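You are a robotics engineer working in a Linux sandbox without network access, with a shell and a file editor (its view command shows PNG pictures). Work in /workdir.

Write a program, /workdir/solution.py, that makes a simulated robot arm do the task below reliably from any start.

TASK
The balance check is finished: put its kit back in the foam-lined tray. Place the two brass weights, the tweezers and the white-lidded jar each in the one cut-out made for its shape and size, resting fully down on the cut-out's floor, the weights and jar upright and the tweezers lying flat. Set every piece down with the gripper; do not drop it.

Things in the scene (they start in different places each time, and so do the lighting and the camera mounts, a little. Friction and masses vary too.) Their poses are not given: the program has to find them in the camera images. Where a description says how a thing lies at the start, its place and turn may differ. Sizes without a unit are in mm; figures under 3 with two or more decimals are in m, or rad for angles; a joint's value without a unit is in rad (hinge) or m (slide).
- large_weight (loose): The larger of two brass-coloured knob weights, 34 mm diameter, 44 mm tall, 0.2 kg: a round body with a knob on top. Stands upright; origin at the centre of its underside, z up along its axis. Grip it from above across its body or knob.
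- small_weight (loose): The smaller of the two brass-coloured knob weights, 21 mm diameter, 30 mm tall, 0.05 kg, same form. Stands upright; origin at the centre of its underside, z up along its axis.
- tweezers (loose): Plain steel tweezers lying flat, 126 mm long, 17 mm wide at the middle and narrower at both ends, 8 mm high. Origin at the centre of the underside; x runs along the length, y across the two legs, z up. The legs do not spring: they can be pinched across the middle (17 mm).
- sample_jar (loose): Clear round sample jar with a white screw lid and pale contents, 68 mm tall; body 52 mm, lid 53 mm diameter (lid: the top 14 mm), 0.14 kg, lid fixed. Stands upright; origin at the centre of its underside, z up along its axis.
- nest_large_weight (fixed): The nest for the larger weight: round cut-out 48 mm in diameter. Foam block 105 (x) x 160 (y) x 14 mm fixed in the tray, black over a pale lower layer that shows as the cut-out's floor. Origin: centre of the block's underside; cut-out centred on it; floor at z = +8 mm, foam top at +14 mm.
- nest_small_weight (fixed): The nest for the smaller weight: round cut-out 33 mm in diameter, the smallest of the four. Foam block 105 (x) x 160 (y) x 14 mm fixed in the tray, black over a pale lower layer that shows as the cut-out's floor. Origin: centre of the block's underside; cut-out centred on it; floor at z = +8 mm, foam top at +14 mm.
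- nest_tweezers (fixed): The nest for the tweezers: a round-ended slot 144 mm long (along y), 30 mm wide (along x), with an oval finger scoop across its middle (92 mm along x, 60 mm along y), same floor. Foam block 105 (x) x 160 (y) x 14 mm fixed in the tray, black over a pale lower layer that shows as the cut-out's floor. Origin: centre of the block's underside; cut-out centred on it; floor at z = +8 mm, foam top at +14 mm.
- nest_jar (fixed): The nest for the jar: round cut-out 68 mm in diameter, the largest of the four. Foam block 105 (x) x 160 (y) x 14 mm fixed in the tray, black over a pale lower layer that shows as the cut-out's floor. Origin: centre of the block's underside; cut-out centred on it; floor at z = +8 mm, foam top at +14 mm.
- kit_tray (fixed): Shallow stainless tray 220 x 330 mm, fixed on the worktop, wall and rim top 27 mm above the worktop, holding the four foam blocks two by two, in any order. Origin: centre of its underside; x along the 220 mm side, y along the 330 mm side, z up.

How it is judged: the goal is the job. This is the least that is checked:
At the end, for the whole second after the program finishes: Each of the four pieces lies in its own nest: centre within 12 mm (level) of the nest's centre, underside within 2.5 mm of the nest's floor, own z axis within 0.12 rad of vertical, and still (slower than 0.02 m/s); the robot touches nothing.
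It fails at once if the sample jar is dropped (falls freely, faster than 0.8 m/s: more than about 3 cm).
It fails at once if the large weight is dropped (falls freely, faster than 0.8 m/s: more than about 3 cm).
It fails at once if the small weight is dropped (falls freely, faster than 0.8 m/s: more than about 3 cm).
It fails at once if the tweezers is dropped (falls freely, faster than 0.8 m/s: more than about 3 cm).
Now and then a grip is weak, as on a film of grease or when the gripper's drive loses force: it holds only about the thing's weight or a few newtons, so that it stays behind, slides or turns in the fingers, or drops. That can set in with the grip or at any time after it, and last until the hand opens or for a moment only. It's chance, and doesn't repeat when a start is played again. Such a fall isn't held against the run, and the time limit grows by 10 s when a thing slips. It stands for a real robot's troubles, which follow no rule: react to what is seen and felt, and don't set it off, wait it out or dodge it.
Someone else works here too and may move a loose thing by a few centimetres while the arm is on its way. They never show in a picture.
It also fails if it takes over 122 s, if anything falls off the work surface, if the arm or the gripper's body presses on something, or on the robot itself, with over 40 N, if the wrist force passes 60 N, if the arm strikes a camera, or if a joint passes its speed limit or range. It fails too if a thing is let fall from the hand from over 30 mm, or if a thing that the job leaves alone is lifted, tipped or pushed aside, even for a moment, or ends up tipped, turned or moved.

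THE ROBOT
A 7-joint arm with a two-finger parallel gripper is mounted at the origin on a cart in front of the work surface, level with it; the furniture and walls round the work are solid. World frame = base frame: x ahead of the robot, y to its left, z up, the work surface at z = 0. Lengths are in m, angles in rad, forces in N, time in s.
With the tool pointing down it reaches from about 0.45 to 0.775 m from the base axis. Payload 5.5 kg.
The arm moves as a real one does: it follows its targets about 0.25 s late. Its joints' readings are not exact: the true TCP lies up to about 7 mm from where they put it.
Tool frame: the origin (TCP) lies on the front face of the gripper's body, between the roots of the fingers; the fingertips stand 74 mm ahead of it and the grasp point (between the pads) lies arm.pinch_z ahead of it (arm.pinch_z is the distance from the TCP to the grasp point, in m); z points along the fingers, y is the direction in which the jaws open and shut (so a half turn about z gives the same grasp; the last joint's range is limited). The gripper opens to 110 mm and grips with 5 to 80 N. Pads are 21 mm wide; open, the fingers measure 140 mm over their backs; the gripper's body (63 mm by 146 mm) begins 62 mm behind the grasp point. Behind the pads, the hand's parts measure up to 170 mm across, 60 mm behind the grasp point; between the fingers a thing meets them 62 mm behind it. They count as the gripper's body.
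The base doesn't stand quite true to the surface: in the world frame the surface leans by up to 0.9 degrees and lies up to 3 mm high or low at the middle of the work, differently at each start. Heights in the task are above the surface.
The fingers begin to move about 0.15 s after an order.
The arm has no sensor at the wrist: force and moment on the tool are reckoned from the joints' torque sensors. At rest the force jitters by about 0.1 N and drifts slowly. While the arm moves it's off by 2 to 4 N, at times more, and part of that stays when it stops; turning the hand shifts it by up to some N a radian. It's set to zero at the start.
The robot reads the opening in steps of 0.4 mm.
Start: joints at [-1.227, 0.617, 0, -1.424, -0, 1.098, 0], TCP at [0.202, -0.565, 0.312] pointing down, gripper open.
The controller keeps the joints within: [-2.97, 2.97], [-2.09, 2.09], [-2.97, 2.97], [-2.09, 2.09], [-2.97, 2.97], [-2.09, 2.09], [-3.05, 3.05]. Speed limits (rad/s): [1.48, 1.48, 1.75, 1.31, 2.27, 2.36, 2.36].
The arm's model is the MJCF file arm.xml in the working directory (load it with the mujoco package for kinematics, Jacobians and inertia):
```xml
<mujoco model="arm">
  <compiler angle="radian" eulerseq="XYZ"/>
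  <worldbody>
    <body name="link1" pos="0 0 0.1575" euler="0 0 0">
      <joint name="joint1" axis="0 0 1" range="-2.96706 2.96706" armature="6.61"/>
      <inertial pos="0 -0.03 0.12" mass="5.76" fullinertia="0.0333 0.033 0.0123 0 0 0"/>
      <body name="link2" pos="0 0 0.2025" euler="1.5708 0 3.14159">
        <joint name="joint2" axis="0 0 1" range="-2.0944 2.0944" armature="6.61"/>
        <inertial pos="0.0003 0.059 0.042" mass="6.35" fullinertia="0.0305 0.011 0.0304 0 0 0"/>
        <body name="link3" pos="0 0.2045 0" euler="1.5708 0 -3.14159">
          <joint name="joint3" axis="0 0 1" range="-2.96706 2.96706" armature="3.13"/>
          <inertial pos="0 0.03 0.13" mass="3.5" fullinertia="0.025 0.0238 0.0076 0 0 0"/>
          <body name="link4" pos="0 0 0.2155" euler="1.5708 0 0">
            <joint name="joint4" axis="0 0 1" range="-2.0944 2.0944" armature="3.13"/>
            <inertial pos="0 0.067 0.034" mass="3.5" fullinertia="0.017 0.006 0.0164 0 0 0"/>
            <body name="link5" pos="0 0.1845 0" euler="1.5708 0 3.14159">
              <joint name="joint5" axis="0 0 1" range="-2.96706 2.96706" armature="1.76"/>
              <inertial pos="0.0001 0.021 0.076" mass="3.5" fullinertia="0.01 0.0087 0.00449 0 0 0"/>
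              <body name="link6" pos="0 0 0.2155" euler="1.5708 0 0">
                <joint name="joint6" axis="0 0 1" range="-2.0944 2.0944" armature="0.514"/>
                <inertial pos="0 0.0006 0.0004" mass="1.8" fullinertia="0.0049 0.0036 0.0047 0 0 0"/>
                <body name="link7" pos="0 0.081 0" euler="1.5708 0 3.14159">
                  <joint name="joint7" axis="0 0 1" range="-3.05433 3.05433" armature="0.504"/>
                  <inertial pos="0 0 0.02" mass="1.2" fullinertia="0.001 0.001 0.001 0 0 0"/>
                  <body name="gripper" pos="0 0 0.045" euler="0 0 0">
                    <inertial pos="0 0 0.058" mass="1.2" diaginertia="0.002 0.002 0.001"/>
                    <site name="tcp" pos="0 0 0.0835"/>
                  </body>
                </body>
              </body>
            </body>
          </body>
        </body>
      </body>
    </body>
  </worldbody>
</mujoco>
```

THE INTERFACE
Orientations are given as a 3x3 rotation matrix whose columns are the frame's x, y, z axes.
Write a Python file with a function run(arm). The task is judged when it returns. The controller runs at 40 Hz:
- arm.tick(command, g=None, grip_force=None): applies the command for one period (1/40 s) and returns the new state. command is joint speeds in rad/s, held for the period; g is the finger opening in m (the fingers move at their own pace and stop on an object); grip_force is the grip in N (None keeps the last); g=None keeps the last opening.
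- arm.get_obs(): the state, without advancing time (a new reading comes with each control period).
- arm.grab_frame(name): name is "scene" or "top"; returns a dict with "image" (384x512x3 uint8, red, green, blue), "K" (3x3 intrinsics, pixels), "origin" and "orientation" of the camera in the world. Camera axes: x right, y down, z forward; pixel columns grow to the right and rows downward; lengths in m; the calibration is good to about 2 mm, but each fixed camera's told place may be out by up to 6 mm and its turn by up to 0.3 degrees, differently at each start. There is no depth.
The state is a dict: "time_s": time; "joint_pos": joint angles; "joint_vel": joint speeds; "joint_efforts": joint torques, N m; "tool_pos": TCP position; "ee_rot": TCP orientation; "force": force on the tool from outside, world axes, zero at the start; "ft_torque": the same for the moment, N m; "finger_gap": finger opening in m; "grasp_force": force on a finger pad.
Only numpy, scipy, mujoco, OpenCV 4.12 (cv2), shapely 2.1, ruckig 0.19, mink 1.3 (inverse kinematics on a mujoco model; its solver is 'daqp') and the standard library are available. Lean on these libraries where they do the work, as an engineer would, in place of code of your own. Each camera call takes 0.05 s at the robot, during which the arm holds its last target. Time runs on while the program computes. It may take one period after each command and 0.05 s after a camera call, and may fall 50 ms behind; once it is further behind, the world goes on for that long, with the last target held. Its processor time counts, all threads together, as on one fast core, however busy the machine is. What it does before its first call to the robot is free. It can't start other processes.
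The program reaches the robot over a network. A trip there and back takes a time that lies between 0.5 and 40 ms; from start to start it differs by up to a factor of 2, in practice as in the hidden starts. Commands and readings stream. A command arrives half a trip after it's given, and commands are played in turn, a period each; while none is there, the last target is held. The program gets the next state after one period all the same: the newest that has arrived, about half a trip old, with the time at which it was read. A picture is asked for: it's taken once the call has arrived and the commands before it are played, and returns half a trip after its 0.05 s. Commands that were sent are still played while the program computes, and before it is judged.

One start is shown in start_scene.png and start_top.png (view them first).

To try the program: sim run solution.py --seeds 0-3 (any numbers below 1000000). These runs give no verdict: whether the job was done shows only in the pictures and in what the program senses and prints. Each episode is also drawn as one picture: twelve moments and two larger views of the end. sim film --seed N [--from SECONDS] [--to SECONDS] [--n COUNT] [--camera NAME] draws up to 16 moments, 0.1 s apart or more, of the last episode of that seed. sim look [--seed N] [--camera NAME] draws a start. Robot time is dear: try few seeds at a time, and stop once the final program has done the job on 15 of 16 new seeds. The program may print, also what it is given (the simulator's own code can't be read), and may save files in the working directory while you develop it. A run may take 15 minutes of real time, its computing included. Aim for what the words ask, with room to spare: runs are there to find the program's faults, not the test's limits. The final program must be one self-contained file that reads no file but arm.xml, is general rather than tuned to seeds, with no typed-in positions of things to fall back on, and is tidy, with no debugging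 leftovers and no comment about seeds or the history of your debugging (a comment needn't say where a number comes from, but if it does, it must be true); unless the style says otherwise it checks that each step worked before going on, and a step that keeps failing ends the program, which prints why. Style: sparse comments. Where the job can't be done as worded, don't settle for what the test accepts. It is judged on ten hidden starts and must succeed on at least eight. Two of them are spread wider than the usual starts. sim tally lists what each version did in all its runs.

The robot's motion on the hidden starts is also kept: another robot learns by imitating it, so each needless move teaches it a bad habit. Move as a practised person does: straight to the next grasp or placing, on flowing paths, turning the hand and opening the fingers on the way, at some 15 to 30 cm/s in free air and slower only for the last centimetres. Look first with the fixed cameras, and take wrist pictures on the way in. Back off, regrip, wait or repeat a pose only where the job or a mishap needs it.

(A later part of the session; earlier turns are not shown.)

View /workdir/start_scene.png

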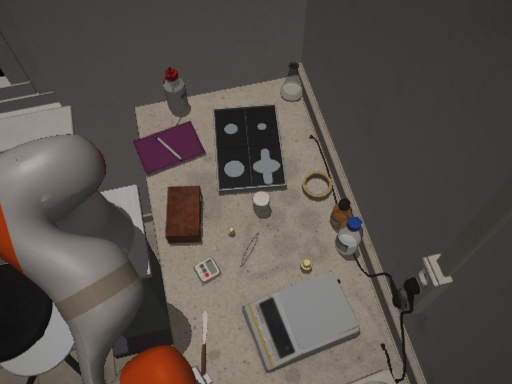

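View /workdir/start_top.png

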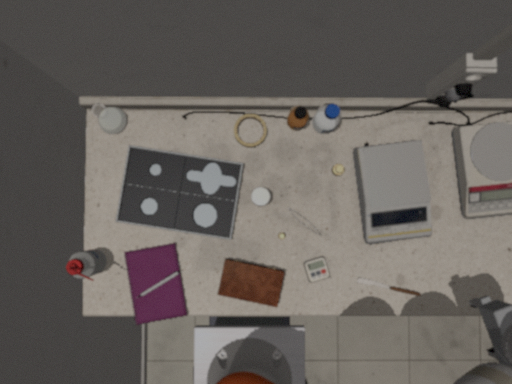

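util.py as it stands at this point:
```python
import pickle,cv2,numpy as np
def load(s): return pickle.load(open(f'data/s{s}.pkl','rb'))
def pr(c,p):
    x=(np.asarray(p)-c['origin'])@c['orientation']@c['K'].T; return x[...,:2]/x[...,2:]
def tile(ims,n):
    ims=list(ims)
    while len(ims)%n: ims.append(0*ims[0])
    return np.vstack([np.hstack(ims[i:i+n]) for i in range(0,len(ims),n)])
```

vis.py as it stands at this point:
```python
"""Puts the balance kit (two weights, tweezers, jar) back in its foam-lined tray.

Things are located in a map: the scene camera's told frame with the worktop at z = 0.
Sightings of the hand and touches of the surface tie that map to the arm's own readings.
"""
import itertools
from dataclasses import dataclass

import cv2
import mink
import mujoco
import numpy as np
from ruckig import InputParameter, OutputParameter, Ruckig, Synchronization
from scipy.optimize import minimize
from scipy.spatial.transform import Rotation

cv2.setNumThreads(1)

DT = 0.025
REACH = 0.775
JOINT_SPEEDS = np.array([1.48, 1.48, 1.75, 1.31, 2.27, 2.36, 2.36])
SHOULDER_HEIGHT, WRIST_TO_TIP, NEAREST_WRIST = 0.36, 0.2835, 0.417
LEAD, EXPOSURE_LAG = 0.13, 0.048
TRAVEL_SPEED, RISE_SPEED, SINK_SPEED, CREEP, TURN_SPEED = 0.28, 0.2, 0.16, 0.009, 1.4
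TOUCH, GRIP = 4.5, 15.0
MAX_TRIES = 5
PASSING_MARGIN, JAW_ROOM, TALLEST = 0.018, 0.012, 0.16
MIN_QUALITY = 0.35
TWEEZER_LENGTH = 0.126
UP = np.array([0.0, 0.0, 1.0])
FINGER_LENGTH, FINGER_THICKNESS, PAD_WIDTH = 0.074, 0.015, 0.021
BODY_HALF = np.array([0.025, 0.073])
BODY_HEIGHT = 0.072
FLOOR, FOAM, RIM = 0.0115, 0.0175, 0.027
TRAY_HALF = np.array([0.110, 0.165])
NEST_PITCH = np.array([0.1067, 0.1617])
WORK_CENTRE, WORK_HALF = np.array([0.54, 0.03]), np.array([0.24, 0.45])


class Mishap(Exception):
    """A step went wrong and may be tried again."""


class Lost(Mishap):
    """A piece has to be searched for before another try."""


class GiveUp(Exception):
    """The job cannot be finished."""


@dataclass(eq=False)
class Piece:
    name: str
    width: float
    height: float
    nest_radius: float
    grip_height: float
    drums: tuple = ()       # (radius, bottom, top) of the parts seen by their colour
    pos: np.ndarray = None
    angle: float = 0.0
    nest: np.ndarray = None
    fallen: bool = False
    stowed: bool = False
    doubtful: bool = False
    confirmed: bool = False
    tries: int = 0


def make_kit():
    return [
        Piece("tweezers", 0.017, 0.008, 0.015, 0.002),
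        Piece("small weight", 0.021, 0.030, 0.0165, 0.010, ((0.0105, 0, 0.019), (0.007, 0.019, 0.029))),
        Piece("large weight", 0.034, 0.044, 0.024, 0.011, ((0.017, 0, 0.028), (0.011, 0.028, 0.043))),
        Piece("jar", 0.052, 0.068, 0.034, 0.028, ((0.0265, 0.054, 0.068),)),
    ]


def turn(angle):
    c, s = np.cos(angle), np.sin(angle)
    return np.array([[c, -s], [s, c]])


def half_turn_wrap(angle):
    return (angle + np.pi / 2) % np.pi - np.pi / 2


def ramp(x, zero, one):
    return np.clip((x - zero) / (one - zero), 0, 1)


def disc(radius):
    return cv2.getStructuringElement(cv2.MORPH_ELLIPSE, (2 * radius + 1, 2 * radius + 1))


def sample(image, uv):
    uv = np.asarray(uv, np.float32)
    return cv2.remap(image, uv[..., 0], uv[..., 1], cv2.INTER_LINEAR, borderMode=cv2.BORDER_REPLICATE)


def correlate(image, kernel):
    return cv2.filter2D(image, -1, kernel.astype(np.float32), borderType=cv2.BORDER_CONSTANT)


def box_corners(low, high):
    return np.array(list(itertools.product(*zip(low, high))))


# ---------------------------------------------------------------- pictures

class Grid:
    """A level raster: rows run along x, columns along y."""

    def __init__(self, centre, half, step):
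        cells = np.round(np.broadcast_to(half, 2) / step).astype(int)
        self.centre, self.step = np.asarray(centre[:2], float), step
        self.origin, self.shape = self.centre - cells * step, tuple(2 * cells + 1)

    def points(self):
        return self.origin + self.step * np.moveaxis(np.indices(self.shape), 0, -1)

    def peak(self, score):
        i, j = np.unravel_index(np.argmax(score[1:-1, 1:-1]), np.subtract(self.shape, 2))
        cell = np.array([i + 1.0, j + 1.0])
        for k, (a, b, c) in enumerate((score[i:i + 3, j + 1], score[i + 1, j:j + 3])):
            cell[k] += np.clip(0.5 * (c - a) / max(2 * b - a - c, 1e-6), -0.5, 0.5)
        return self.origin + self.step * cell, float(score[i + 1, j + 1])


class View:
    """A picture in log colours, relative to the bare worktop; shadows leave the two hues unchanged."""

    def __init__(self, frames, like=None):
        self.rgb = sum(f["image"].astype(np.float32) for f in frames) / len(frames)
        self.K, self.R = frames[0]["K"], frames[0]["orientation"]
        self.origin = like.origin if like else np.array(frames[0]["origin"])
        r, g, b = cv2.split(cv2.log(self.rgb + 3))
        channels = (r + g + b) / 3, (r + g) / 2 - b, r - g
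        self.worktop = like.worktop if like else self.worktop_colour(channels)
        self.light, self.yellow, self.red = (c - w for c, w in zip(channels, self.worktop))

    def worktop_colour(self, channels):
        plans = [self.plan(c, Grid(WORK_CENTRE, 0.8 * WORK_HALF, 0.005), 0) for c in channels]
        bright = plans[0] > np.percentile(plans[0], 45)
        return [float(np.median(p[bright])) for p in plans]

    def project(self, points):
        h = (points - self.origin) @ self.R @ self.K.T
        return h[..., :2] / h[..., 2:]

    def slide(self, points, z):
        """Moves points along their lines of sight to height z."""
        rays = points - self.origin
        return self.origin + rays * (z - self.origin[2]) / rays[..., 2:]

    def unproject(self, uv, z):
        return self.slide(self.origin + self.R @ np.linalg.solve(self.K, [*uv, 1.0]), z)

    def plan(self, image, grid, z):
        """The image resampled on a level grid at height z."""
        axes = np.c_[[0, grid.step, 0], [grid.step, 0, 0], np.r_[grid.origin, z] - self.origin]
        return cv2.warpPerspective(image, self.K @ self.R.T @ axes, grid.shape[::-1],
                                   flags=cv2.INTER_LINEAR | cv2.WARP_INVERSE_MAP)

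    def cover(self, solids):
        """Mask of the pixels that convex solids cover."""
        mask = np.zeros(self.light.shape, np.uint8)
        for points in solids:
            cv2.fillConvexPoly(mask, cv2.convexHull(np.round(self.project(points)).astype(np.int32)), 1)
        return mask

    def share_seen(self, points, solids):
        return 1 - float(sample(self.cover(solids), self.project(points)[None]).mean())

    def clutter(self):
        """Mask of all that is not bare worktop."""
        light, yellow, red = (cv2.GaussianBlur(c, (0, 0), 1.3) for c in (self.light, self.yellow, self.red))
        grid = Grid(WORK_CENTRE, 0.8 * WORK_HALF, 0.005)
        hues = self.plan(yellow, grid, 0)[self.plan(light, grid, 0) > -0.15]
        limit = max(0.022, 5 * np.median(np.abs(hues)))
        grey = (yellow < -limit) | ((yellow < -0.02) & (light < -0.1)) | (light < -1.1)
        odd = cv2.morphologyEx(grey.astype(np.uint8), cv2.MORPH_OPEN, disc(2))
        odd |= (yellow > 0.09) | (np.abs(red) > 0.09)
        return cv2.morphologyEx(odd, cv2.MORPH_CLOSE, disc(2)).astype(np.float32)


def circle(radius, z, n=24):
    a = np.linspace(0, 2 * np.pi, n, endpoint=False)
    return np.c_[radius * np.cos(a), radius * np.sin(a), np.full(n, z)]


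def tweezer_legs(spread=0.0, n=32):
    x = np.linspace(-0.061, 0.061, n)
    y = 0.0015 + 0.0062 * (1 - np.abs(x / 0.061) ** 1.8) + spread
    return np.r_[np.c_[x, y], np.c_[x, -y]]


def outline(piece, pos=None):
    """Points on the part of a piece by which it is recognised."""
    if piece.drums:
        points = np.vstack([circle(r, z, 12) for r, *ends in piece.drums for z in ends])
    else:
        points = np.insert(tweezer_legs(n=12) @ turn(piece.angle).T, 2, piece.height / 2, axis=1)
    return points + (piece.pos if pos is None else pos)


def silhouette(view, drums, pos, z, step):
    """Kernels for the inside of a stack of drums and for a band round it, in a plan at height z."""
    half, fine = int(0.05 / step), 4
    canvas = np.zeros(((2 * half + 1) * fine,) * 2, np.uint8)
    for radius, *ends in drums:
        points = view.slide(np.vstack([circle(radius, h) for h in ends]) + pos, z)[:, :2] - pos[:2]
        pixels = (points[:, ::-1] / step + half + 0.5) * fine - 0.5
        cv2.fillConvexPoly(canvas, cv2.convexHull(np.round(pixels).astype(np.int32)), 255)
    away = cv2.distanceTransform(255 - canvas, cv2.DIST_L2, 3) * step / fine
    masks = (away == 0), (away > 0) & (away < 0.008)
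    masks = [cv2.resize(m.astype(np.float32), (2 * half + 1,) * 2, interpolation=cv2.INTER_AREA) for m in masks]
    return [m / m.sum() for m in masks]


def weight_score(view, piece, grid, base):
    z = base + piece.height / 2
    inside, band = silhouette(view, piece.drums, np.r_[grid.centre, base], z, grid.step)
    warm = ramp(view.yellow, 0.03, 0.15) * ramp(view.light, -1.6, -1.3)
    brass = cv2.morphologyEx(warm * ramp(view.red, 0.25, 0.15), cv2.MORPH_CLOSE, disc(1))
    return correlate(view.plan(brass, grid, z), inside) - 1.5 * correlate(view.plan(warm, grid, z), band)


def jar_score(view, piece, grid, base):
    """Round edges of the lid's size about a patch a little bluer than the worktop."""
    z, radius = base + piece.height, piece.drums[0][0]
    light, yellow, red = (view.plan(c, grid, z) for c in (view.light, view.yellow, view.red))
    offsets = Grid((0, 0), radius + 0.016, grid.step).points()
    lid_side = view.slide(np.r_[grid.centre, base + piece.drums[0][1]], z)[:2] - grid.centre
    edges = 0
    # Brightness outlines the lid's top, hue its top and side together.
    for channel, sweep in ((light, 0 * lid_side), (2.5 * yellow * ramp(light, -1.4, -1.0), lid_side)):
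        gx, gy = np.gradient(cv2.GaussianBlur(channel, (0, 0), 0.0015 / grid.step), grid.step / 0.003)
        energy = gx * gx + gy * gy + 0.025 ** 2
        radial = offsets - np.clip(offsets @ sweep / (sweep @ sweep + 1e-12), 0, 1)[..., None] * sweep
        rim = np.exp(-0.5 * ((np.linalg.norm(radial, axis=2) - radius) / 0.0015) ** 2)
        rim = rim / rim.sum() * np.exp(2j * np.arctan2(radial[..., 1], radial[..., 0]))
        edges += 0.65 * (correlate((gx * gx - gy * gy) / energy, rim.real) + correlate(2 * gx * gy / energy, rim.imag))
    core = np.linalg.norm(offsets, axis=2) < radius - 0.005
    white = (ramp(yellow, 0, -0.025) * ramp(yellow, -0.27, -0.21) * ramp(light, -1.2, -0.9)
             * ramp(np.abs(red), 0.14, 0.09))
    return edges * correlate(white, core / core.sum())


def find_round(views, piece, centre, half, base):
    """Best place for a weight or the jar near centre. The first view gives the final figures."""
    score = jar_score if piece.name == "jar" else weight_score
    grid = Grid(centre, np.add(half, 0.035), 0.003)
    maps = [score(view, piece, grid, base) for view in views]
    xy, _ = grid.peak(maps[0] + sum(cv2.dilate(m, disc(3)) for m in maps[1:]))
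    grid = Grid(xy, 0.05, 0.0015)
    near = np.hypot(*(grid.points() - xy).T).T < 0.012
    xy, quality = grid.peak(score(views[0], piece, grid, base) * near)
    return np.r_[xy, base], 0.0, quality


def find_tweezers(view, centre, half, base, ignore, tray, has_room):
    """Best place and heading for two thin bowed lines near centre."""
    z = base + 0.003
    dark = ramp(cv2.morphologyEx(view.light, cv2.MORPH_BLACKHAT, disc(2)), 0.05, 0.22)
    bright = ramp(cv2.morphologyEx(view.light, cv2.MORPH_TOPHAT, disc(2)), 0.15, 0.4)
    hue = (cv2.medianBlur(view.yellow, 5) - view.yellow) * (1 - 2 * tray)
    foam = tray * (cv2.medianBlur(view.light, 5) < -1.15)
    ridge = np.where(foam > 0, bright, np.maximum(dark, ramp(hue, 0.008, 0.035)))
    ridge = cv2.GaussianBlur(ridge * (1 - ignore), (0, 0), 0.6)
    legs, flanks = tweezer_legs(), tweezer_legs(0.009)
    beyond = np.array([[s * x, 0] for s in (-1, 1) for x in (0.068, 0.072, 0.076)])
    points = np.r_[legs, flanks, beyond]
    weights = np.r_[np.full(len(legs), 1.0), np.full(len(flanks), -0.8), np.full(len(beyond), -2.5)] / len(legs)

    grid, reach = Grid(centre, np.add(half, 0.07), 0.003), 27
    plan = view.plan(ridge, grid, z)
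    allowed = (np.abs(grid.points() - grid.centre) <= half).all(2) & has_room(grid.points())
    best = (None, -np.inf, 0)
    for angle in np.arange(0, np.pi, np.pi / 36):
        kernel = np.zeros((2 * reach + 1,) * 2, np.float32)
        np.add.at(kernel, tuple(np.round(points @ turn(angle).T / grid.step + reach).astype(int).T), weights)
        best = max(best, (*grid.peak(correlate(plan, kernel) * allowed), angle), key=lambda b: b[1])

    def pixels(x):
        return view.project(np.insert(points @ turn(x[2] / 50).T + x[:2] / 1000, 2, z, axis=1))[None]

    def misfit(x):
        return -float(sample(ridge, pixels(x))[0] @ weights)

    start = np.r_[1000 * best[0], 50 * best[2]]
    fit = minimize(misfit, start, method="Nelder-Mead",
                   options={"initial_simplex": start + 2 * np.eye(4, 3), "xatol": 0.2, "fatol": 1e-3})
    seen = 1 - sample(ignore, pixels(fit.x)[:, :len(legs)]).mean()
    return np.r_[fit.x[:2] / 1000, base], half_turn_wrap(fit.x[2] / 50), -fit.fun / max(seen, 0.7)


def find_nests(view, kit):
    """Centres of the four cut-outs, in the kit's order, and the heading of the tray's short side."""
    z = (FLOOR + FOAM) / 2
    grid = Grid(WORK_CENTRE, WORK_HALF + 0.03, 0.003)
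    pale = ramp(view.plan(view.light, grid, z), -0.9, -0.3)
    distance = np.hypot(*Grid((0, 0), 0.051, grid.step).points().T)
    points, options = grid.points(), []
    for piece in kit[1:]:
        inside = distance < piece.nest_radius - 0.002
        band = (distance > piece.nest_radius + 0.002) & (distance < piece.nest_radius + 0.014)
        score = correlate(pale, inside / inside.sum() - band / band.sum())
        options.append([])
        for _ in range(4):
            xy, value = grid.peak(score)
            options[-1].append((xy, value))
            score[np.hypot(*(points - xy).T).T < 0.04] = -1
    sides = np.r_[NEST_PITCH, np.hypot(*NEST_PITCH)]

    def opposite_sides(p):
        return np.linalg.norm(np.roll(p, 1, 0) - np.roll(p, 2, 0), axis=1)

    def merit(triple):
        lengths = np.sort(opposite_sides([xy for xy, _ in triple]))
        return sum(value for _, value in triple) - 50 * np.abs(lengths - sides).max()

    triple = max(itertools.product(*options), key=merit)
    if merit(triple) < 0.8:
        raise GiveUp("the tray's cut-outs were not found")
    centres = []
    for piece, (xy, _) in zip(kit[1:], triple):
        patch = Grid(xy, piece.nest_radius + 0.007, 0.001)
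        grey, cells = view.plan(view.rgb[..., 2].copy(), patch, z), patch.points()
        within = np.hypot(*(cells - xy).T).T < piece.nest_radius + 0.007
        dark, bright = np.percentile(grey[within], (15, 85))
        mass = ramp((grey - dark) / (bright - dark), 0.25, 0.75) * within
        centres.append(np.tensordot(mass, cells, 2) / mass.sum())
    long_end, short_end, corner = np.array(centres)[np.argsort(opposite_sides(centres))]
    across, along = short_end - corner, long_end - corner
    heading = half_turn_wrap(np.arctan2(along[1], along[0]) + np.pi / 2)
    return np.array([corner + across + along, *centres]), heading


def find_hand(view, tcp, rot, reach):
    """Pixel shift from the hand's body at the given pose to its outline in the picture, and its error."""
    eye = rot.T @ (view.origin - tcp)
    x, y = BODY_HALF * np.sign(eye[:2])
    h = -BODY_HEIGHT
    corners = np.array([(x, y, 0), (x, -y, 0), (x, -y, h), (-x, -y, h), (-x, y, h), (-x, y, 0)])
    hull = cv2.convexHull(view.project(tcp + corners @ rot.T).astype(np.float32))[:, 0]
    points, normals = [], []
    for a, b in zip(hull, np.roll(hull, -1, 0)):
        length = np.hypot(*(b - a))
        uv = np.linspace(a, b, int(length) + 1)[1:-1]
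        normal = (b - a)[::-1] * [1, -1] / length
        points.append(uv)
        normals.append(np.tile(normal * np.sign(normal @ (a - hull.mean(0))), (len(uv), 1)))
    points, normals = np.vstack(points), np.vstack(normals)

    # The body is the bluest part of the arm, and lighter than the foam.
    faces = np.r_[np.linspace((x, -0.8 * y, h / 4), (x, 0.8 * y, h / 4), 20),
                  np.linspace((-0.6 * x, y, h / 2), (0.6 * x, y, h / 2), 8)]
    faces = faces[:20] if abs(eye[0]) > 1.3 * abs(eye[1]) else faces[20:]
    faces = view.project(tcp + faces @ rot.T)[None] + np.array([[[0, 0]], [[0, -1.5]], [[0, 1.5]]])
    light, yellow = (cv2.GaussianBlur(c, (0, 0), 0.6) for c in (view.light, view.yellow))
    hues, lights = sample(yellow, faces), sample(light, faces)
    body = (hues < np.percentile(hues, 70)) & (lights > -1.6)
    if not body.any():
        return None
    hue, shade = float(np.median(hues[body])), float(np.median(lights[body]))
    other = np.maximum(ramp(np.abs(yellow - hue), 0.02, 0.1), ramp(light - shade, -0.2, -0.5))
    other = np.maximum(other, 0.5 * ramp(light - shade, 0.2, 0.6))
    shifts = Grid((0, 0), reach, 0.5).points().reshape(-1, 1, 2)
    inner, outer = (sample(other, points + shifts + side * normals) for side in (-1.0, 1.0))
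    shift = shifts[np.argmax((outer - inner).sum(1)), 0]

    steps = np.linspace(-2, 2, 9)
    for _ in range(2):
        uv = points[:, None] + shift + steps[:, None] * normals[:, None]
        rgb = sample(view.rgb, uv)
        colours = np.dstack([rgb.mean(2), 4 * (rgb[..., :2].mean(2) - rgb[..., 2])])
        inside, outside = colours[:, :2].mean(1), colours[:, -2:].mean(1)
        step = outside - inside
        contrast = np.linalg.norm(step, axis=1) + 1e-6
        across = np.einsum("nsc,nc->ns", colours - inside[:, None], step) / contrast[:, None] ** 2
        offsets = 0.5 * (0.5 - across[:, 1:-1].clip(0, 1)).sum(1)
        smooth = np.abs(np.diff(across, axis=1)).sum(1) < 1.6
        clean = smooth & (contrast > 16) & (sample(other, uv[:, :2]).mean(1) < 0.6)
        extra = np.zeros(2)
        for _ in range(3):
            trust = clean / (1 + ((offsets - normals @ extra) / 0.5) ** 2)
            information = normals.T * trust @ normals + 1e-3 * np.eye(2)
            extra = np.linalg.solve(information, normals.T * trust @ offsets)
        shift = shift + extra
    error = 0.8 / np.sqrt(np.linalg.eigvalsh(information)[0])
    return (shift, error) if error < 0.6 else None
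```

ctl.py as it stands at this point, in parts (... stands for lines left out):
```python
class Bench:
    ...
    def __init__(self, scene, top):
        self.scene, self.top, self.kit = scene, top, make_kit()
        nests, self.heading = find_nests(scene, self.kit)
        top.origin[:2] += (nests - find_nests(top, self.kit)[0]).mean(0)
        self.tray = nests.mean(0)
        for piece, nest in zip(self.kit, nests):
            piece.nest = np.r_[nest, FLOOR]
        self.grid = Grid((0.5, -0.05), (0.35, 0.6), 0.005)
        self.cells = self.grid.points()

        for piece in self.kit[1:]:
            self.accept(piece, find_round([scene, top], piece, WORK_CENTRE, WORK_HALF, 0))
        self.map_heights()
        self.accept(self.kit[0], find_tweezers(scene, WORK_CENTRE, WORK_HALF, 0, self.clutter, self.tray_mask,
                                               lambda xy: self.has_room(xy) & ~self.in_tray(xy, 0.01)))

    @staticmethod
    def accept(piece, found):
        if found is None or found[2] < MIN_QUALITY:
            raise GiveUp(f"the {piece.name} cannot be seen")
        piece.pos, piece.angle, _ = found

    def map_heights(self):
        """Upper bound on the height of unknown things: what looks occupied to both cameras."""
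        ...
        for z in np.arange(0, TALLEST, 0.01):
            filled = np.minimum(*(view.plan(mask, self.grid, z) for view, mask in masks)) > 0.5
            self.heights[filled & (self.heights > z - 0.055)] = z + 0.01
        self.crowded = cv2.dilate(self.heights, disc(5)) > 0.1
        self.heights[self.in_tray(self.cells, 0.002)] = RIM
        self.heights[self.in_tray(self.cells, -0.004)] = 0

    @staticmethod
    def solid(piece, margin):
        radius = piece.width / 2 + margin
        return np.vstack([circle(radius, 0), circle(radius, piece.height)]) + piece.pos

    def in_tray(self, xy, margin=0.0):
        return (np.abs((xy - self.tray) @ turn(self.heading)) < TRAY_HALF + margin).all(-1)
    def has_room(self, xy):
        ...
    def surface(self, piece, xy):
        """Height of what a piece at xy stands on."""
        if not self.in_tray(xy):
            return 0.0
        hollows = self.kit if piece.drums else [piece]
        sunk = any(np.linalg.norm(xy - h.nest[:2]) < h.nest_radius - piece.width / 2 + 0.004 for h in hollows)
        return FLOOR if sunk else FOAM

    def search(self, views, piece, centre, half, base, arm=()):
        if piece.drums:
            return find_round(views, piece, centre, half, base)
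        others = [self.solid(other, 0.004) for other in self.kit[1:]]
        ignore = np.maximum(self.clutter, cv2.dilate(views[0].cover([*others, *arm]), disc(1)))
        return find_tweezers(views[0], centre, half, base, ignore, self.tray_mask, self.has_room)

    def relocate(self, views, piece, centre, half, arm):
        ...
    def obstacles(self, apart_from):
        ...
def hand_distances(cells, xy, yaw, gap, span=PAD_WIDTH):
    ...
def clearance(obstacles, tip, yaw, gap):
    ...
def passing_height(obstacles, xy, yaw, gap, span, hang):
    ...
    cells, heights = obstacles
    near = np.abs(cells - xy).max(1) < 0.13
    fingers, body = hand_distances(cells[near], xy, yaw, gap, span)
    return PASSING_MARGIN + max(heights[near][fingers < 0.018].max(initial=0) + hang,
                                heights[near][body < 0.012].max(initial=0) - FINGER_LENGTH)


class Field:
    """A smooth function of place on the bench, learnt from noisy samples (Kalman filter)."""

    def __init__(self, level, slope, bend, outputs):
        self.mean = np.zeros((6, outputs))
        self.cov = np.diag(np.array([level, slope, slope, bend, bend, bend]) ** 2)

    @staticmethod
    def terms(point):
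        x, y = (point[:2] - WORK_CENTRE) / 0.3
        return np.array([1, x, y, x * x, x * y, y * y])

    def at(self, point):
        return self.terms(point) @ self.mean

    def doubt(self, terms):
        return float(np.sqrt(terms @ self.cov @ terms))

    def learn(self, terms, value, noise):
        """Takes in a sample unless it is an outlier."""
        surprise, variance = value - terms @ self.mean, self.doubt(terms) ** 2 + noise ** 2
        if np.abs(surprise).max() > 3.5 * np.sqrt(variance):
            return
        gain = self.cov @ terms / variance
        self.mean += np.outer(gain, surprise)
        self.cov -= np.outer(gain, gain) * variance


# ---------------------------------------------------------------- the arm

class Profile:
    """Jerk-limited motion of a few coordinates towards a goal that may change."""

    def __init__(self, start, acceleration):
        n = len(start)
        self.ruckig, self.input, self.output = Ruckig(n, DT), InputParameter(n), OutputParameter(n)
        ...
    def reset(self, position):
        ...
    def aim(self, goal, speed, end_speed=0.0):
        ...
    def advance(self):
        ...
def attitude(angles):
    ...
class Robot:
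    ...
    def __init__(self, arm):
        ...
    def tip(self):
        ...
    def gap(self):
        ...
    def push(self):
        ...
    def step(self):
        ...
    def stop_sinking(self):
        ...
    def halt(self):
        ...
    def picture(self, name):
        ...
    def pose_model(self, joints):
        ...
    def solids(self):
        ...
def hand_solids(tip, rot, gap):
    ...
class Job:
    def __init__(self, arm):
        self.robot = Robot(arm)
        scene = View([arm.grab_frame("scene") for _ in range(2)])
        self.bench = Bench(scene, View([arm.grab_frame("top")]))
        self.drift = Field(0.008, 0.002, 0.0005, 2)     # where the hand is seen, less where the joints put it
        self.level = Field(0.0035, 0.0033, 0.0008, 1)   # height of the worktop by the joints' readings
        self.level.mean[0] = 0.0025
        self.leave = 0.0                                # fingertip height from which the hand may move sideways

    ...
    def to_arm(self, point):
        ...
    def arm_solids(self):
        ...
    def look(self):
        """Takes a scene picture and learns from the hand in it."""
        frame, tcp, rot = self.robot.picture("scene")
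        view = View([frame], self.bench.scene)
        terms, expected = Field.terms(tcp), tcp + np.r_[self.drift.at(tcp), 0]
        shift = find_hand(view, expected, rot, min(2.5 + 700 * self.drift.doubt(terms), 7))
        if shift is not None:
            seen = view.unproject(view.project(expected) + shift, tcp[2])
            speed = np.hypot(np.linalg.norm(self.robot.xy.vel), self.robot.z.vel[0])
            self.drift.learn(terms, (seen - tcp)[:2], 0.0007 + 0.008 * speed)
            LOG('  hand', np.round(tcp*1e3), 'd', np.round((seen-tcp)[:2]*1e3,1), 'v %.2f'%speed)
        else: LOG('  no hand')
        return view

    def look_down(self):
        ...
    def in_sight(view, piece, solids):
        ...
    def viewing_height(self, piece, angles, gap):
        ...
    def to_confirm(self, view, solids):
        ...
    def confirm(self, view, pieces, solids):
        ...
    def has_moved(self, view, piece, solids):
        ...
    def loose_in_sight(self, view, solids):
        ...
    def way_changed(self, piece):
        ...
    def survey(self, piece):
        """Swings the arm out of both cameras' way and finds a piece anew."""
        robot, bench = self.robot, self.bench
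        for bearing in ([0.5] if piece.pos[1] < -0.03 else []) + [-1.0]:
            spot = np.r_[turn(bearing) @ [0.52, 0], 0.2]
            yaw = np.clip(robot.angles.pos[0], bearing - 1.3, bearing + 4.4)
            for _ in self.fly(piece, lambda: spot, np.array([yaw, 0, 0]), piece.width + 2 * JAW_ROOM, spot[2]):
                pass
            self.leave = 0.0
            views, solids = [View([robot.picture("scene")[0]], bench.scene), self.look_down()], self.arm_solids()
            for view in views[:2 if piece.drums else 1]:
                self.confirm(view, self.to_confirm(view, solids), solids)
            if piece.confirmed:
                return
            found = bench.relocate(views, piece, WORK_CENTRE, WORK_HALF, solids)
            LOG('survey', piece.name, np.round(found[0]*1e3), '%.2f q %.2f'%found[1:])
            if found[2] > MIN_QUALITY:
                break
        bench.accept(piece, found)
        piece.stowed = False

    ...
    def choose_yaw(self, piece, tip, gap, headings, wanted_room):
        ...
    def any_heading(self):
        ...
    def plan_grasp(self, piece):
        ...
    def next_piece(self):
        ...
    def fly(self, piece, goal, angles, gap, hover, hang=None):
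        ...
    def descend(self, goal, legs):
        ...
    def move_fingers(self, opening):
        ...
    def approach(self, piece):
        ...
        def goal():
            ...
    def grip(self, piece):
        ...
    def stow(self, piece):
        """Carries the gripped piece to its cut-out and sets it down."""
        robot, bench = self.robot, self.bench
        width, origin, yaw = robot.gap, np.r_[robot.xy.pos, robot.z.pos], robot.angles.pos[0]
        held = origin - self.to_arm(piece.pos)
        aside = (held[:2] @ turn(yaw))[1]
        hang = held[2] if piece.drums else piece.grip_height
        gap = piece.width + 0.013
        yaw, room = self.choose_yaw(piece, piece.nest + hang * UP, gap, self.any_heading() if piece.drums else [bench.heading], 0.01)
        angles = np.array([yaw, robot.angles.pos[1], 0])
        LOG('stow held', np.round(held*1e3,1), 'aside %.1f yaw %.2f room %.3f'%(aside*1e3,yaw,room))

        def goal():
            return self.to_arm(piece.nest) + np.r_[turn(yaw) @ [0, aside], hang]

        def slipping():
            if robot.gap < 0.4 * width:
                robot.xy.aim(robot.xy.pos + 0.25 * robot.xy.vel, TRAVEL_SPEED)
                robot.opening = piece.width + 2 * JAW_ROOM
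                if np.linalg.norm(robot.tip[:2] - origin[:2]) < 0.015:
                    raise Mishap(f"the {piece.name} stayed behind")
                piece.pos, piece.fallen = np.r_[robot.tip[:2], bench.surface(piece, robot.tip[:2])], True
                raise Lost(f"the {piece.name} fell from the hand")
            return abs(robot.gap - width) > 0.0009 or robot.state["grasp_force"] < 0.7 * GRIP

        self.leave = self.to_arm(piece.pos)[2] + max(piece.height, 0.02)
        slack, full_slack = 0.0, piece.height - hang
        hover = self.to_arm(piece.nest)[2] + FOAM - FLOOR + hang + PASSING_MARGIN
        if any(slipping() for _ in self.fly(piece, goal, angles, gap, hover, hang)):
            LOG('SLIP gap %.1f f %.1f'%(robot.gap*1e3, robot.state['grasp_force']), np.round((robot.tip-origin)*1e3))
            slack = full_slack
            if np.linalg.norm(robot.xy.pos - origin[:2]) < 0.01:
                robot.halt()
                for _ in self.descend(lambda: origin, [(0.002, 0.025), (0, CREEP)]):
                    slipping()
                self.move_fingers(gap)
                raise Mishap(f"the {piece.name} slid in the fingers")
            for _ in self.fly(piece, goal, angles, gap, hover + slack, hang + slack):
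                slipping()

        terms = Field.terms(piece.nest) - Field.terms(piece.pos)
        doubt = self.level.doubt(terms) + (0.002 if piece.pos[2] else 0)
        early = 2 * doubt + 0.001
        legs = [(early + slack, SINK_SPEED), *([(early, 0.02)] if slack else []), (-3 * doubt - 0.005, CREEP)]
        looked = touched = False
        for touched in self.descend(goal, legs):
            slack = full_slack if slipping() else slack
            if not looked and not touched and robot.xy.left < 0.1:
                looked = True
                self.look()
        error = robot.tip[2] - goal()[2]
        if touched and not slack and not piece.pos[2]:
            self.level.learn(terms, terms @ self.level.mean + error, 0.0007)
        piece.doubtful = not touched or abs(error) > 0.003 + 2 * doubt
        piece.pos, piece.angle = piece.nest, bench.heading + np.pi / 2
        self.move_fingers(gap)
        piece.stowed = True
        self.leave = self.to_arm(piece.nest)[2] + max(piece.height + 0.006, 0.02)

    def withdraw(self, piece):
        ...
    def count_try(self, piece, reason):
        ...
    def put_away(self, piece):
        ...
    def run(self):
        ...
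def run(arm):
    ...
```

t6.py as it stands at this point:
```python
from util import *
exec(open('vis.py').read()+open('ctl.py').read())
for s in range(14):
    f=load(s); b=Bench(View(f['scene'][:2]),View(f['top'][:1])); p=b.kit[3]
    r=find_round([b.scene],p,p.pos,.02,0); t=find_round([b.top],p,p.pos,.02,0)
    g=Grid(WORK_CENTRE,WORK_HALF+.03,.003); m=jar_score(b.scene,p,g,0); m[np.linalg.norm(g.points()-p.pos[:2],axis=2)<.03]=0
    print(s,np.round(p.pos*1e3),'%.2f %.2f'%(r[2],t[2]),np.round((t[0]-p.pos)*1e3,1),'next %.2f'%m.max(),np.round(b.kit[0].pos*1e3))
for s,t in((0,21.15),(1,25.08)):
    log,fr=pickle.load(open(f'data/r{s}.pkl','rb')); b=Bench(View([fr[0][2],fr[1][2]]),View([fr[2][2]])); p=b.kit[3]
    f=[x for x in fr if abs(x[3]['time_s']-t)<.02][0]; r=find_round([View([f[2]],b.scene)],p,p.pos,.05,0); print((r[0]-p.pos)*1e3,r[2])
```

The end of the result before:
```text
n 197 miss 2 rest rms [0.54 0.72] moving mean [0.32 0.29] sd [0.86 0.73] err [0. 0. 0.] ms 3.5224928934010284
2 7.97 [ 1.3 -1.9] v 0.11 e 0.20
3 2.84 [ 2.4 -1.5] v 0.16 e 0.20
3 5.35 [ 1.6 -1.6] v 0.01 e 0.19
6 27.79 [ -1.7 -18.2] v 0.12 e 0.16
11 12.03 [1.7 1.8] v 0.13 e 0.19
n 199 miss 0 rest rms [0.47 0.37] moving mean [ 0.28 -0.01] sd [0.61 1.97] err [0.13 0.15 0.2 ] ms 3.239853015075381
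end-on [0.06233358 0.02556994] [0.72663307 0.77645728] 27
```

```bash
cd /workdir; python - <<'E'
s=open('vis.py').read()
a=s.index("def find_tweezers"); b=s.index("def find_nests")
s=s[:a]+'''def thin_lines(view, tray):
    """Evidence of thin steel. In shadow it shows mostly by hue: bluer than the worktop, yellower than a nest."""
    dark = ramp(cv2.morphologyEx(view.light, cv2.MORPH_BLACKHAT, disc(2)), 0.06, 0.22)
    middle = cv2.medianBlur(view.light, 5)
    bright = ramp(view.light - middle, 0.1, 0.3)
    hue = ramp((cv2.medianBlur(view.yellow, 5) - view.yellow) * (1 - 2 * tray), 0.006, 0.035)
    on_foam = tray * (middle < -1.15)
    return np.maximum(bright, np.maximum(dark, hue) * (1 - on_foam))


def find_tweezers(view, lines, ignore, centre, half, base, has_room, heading=None):
    """Best place and heading for two thin bowed lines near centre; with a heading, only near that pose."""
    z = base + 0.003
    ridge = cv2.GaussianBlur(lines * (1 - ignore), (0, 0), 0.6)
    legs, flanks = tweezer_legs(), tweezer_legs(0.009)
    beyond = np.array([[s * x, 0] for s in (-1, 1) for x in (0.068, 0.072, 0.076)])
    points = np.r_[legs, flanks, beyond]
    weights = np.r_[np.full(len(legs), 1.0), np.full(len(flanks), -0.8), np.full(len(beyond), -2.1)] / len(legs)

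    best = (centre[:2], -np.inf, heading)
    if heading is None:
        grid, reach = Grid(centre, np.add(half, 0.07), 0.003), 27
        plan = view.plan(ridge, grid, z)
        allowed = (np.abs(grid.points() - grid.centre) <= half).all(2) & has_room(grid.points())
        for angle in np.arange(0, np.pi, np.pi / 36):
            kernel = np.zeros((2 * reach + 1,) * 2, np.float32)
            np.add.at(kernel, tuple(np.round(points @ turn(angle).T / grid.step + reach).astype(int).T), weights)
            best = max(best, (*grid.peak(correlate(plan, kernel) * allowed), angle), key=lambda b: b[1])

    def pixels(x):
        return view.project(np.insert(points @ turn(x[2] / 50).T + x[:2] / 1000, 2, z, axis=1))[None]

    start = np.r_[1000 * best[0], 50 * best[2]]
    fit = minimize(lambda x: -float(sample(ridge, pixels(x))[0] @ weights), start, method="Nelder-Mead",
                   bounds=np.c_[start - 4, start + 4],
                   options={"initial_simplex": start + 2 * np.eye(4, 3), "xatol": 0.2, "fatol": 1e-3})
    seen = 1 - sample(ignore, pixels(fit.x)[:, :len(legs)]).mean()
    return np.r_[fit.x[:2] / 1000, base], half_turn_wrap(fit.x[2] / 50), -fit.fun / max(seen, 0.7)


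'''+s[b:]
open('vis.py','w').write(s)
s=open('ctl.py').read()
a=s.index("        self.accept(self.kit[0], find_tweezers"); b=s.index("    @staticmethod\n    def accept")
s=s[:a]+'''        tweezers, lines = self.kit[0], thin_lines(scene, self.tray_mask)
        ignore = np.maximum(self.clutter, scene.cover([self.solid(piece, 0.002) for piece in self.kit[1:]]))
        self.accept(tweezers, find_tweezers(scene, lines, ignore, WORK_CENTRE, WORK_HALF, 0,
                                            lambda xy: self.has_room(xy) & ~self.in_tray(xy, 0.01)))
        kit = cv2.dilate(scene.cover([outline(tweezers), *(self.solid(p, 0.004) for p in self.kit[1:])]), disc(4))
        other_lines = (cv2.GaussianBlur(lines, (0, 0), 1.5) > 0.38) & (kit == 0) & (self.tray_mask == 0)
        self.clutter = np.maximum(self.clutter, cv2.dilate(other_lines.astype(np.uint8), disc(2)))

'''+s[b:]
s=s.replace("def search(self, views, piece, centre, half, base, arm=()):","def search(self, views, piece, centre, half, base, arm, heading=None):")
s=s.replace("""        return find_tweezers(views[0], centre, half, base, ignore, self.tray_mask, self.has_room)""","""        lines = thin_lines(views[0], self.tray_mask)
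        return find_tweezers(views[0], lines, ignore, centre, half, base, self.has_room, heading)""")
a=s.index("class Field:"); b=s.index("# ---------------------------------------------------------------- the arm")
s=s[:a]+'''class Field:
    """A smooth function of place on the bench, fitted to noisy samples so that outliers count for little."""

    def __init__(self, expected, spread, slope, bend):
        self.prior = np.vstack([expected, np.zeros((5, len(expected)))])
        self.stiffness = np.diag(np.array([spread, slope, slope, bend, bend, bend]) ** -2.0)
        self.mean, self.cov, self.samples = self.prior, np.linalg.inv(self.stiffness), []

    @staticmethod
    def terms(point):
        x, y = (point[:2] - WORK_CENTRE) / 0.3
        return np.array([1, x, y, x * x, x * y, y * y])

    def at(self, point):
        return self.terms(point) @ self.mean

    def doubt(self, terms):
        return float(np.sqrt(terms @ self.cov @ terms))

    def learn(self, terms, value, noise):
        self.samples.append((terms / noise, np.atleast_1d(value) / noise))
        rows, values = map(np.array, zip(*self.samples))
        trust = np.ones(len(rows))
        for _ in range(10):
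            self.cov = np.linalg.inv(rows.T * trust @ rows + self.stiffness)
            self.mean = self.cov @ (rows.T * trust @ values + self.stiffness @ self.prior)
            trust = 1 / (1 + ((values - rows @ self.mean) ** 2).sum(1) / 5)


'''+s[b:]
a=s.index("        self.drift = Field"); b=s.index("        self.leave = 0.0  ")
s=s[:a]+'''        self.drift = Field([0, 0], 0.008, 0.002, 0.0006)      # where the hand is seen, less where its joints put it
        self.level = Field([0.002], 0.0035, 0.0033, 0.0008)   # height of the worktop by the joints' readings
'''+s[b:]
s=s.replace("""        shift = find_hand(view, expected, rot, min(2.5 + 700 * self.drift.doubt(terms), 7))
        if shift is not None:
""","""        if found := find_hand(view, expected, rot, min(3 + 600 * self.drift.doubt(terms), 6.5)):
            shift, error = found
""").replace("0.0007 + 0.008 * speed)","0.0003 + 0.0028 * error + 0.003 * speed)")
s=s.replace("if touched and not slack and not piece.pos[2]:","if touched and not slack and not piece.pos[2] and error < 0.002 + 3 * doubt:")
open('ctl.py','w').write(s)
E
cat > t9.py <<'E'
from util import *
exec(open('vis.py').read()+open('ctl.py').read())
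class A:
    def get_obs(s): return s.o
for s in range(12):
    log,fr=pickle.load(open(f'data/r{s}.pkl','rb')); b=Bench(View([fr[0][2],fr[1][2]]),View([fr[2][2]])); p=b.kit[0]
    q0=b.search([b.scene],p,p.pos,.07,0,[])[2]
    for k in ((3,5,6,7) if s==7 else (3,)):
        n,bo,f,a=fr[k]; arm=A(); arm.o=a; r=Robot(arm); V=View([f],b.scene); sh=find_hand(V,a['tool_pos'],a['ee_rot'],6.5)[0]
        d=V.unproject(V.project(a['tool_pos'])+sh,a['tool_pos'][2])-a['tool_pos']; sol=[x+d for x in r.solids()]
        best=b.search([V],p,p.pos,.07,0,sol); old=b.search([V],p,p.pos,0,0,sol,p.angle)
        fake=[b.search([V],p,p.pos+np.r_[turn(p.angle+t)@[.02,0],0],0,0,sol,p.angle)[2] for t in np.arange(0,6.2,np.pi/4)]
        o=outline(p); cover=np.vstack([o+[i,j,0] for i in(-.01,.01) for j in(-.01,.01)]); false=b.search([V],p,p.pos,.07,0,sol+[cover])
        print(s,'init %.2f best %.2f'%(q0,best[2]),np.round((best[0]-p.pos)[:2]*1e3,1),'old %.2f'%old[2],'shifted',np.round(fake,2),'false %.2f'%false[2],'seen %.2f'%V.share_seen(o,sol))
E
python t9.py
```

```text
0 init 0.53 best 0.36 [0.6 0.7] old 0.35 shifted [0.25 0.12 0.09 0.09 0.26 0.07 0.06 0.08] false 0.10 seen 0.71
1 init 0.75 best 0.56 [1.4 0.1] old 0.56 shifted [ 0.42 -0.11 -0.   -0.03  0.35  0.15  0.1   0.13] false 0.07 seen 0.75
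2 init 0.83 best 0.80 [-0.2 -0.4] old 0.80 shifted [ 0.54  0.14 -0.12  0.1   0.53  0.11 -0.12  0.09] false 0.35 seen 0.96
3 init 0.65 best 0.26 [ 1.8 -2.8] old 0.26 shifted [0.19 0.08 0.06 0.09 0.11 0.1  0.07 0.06] false 0.14 seen 0.71
4 init 0.71 best 0.43 [0.2 0.3] old 0.43 shifted [0.29 0.09 0.08 0.08 0.33 0.09 0.06 0.08] false 0.10 seen 0.75
5 init 0.78 best 0.58 [-0.1 -1.1] old 0.58 shifted [0.29 0.05 0.03 0.02 0.44 0.11 0.14 0.16] false 0.12 seen 0.75
6 init 0.75 best 0.57 [ 1.3 -1.2] old 0.56 shifted [ 0.4   0.07 -0.01  0.1   0.37  0.11  0.07  0.08] false 0.06 seen 1.00
7 init 0.71 best 0.39 [ 2.2 -1. ] old 0.40 shifted [0.29 0.05 0.04 0.07 0.15 0.12 0.03 0.08] false 0.14 seen 0.67
7 init 0.71 best 0.22 [ 2.  -3.8] old 0.22 shifted [ 0.17 -0.02 -0.01 -0.    0.    0.03  0.01  0.07] false 0.07 seen 0.42
7 init 0.71 best 0.25 [ 1.3 -3.9] old 0.25 shifted [ 0.18  0.01 -0.01  0.02  0.11  0.07  0.06  0.07] false 0.13 seen 0.58
7 init 0.71 best 0.26 [-1.  -2.4] old 0.26 shifted [ 0.17 -0.01 -0.   -0.    0.08  0.09  0.09  0.08] false 0.16 seen 0.33
8 init 0.61 best 0.45 [-0.1  0.4] old 0.45 shifted [0.3  0.13 0.13 0.18 0.29 0.11 0.08 0.09] false 0.16 seen 0.75
9 init 0.77 best 0.69 [-0.2 -0.1] old 0.69 shifted [ 0.45 -0.09 -0.02 -0.08  0.45  0.14  0.04  0.14] false 0.09 seen 0.79
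10 init 0.58 best 0.33 [ 3.5 -2.4] old 0.33 shifted [0.28 0.04 0.03 0.05 0.16 0.06 0.02 0.07] false 0.08 seen 0.67
11 init 0.72 best 0.73 [0.5 3.2] old 0.71 shifted [ 0.56  0.18  0.06  0.32  0.66 -0.08 -0.07  0.23] false 0.04 seen 1.00
```

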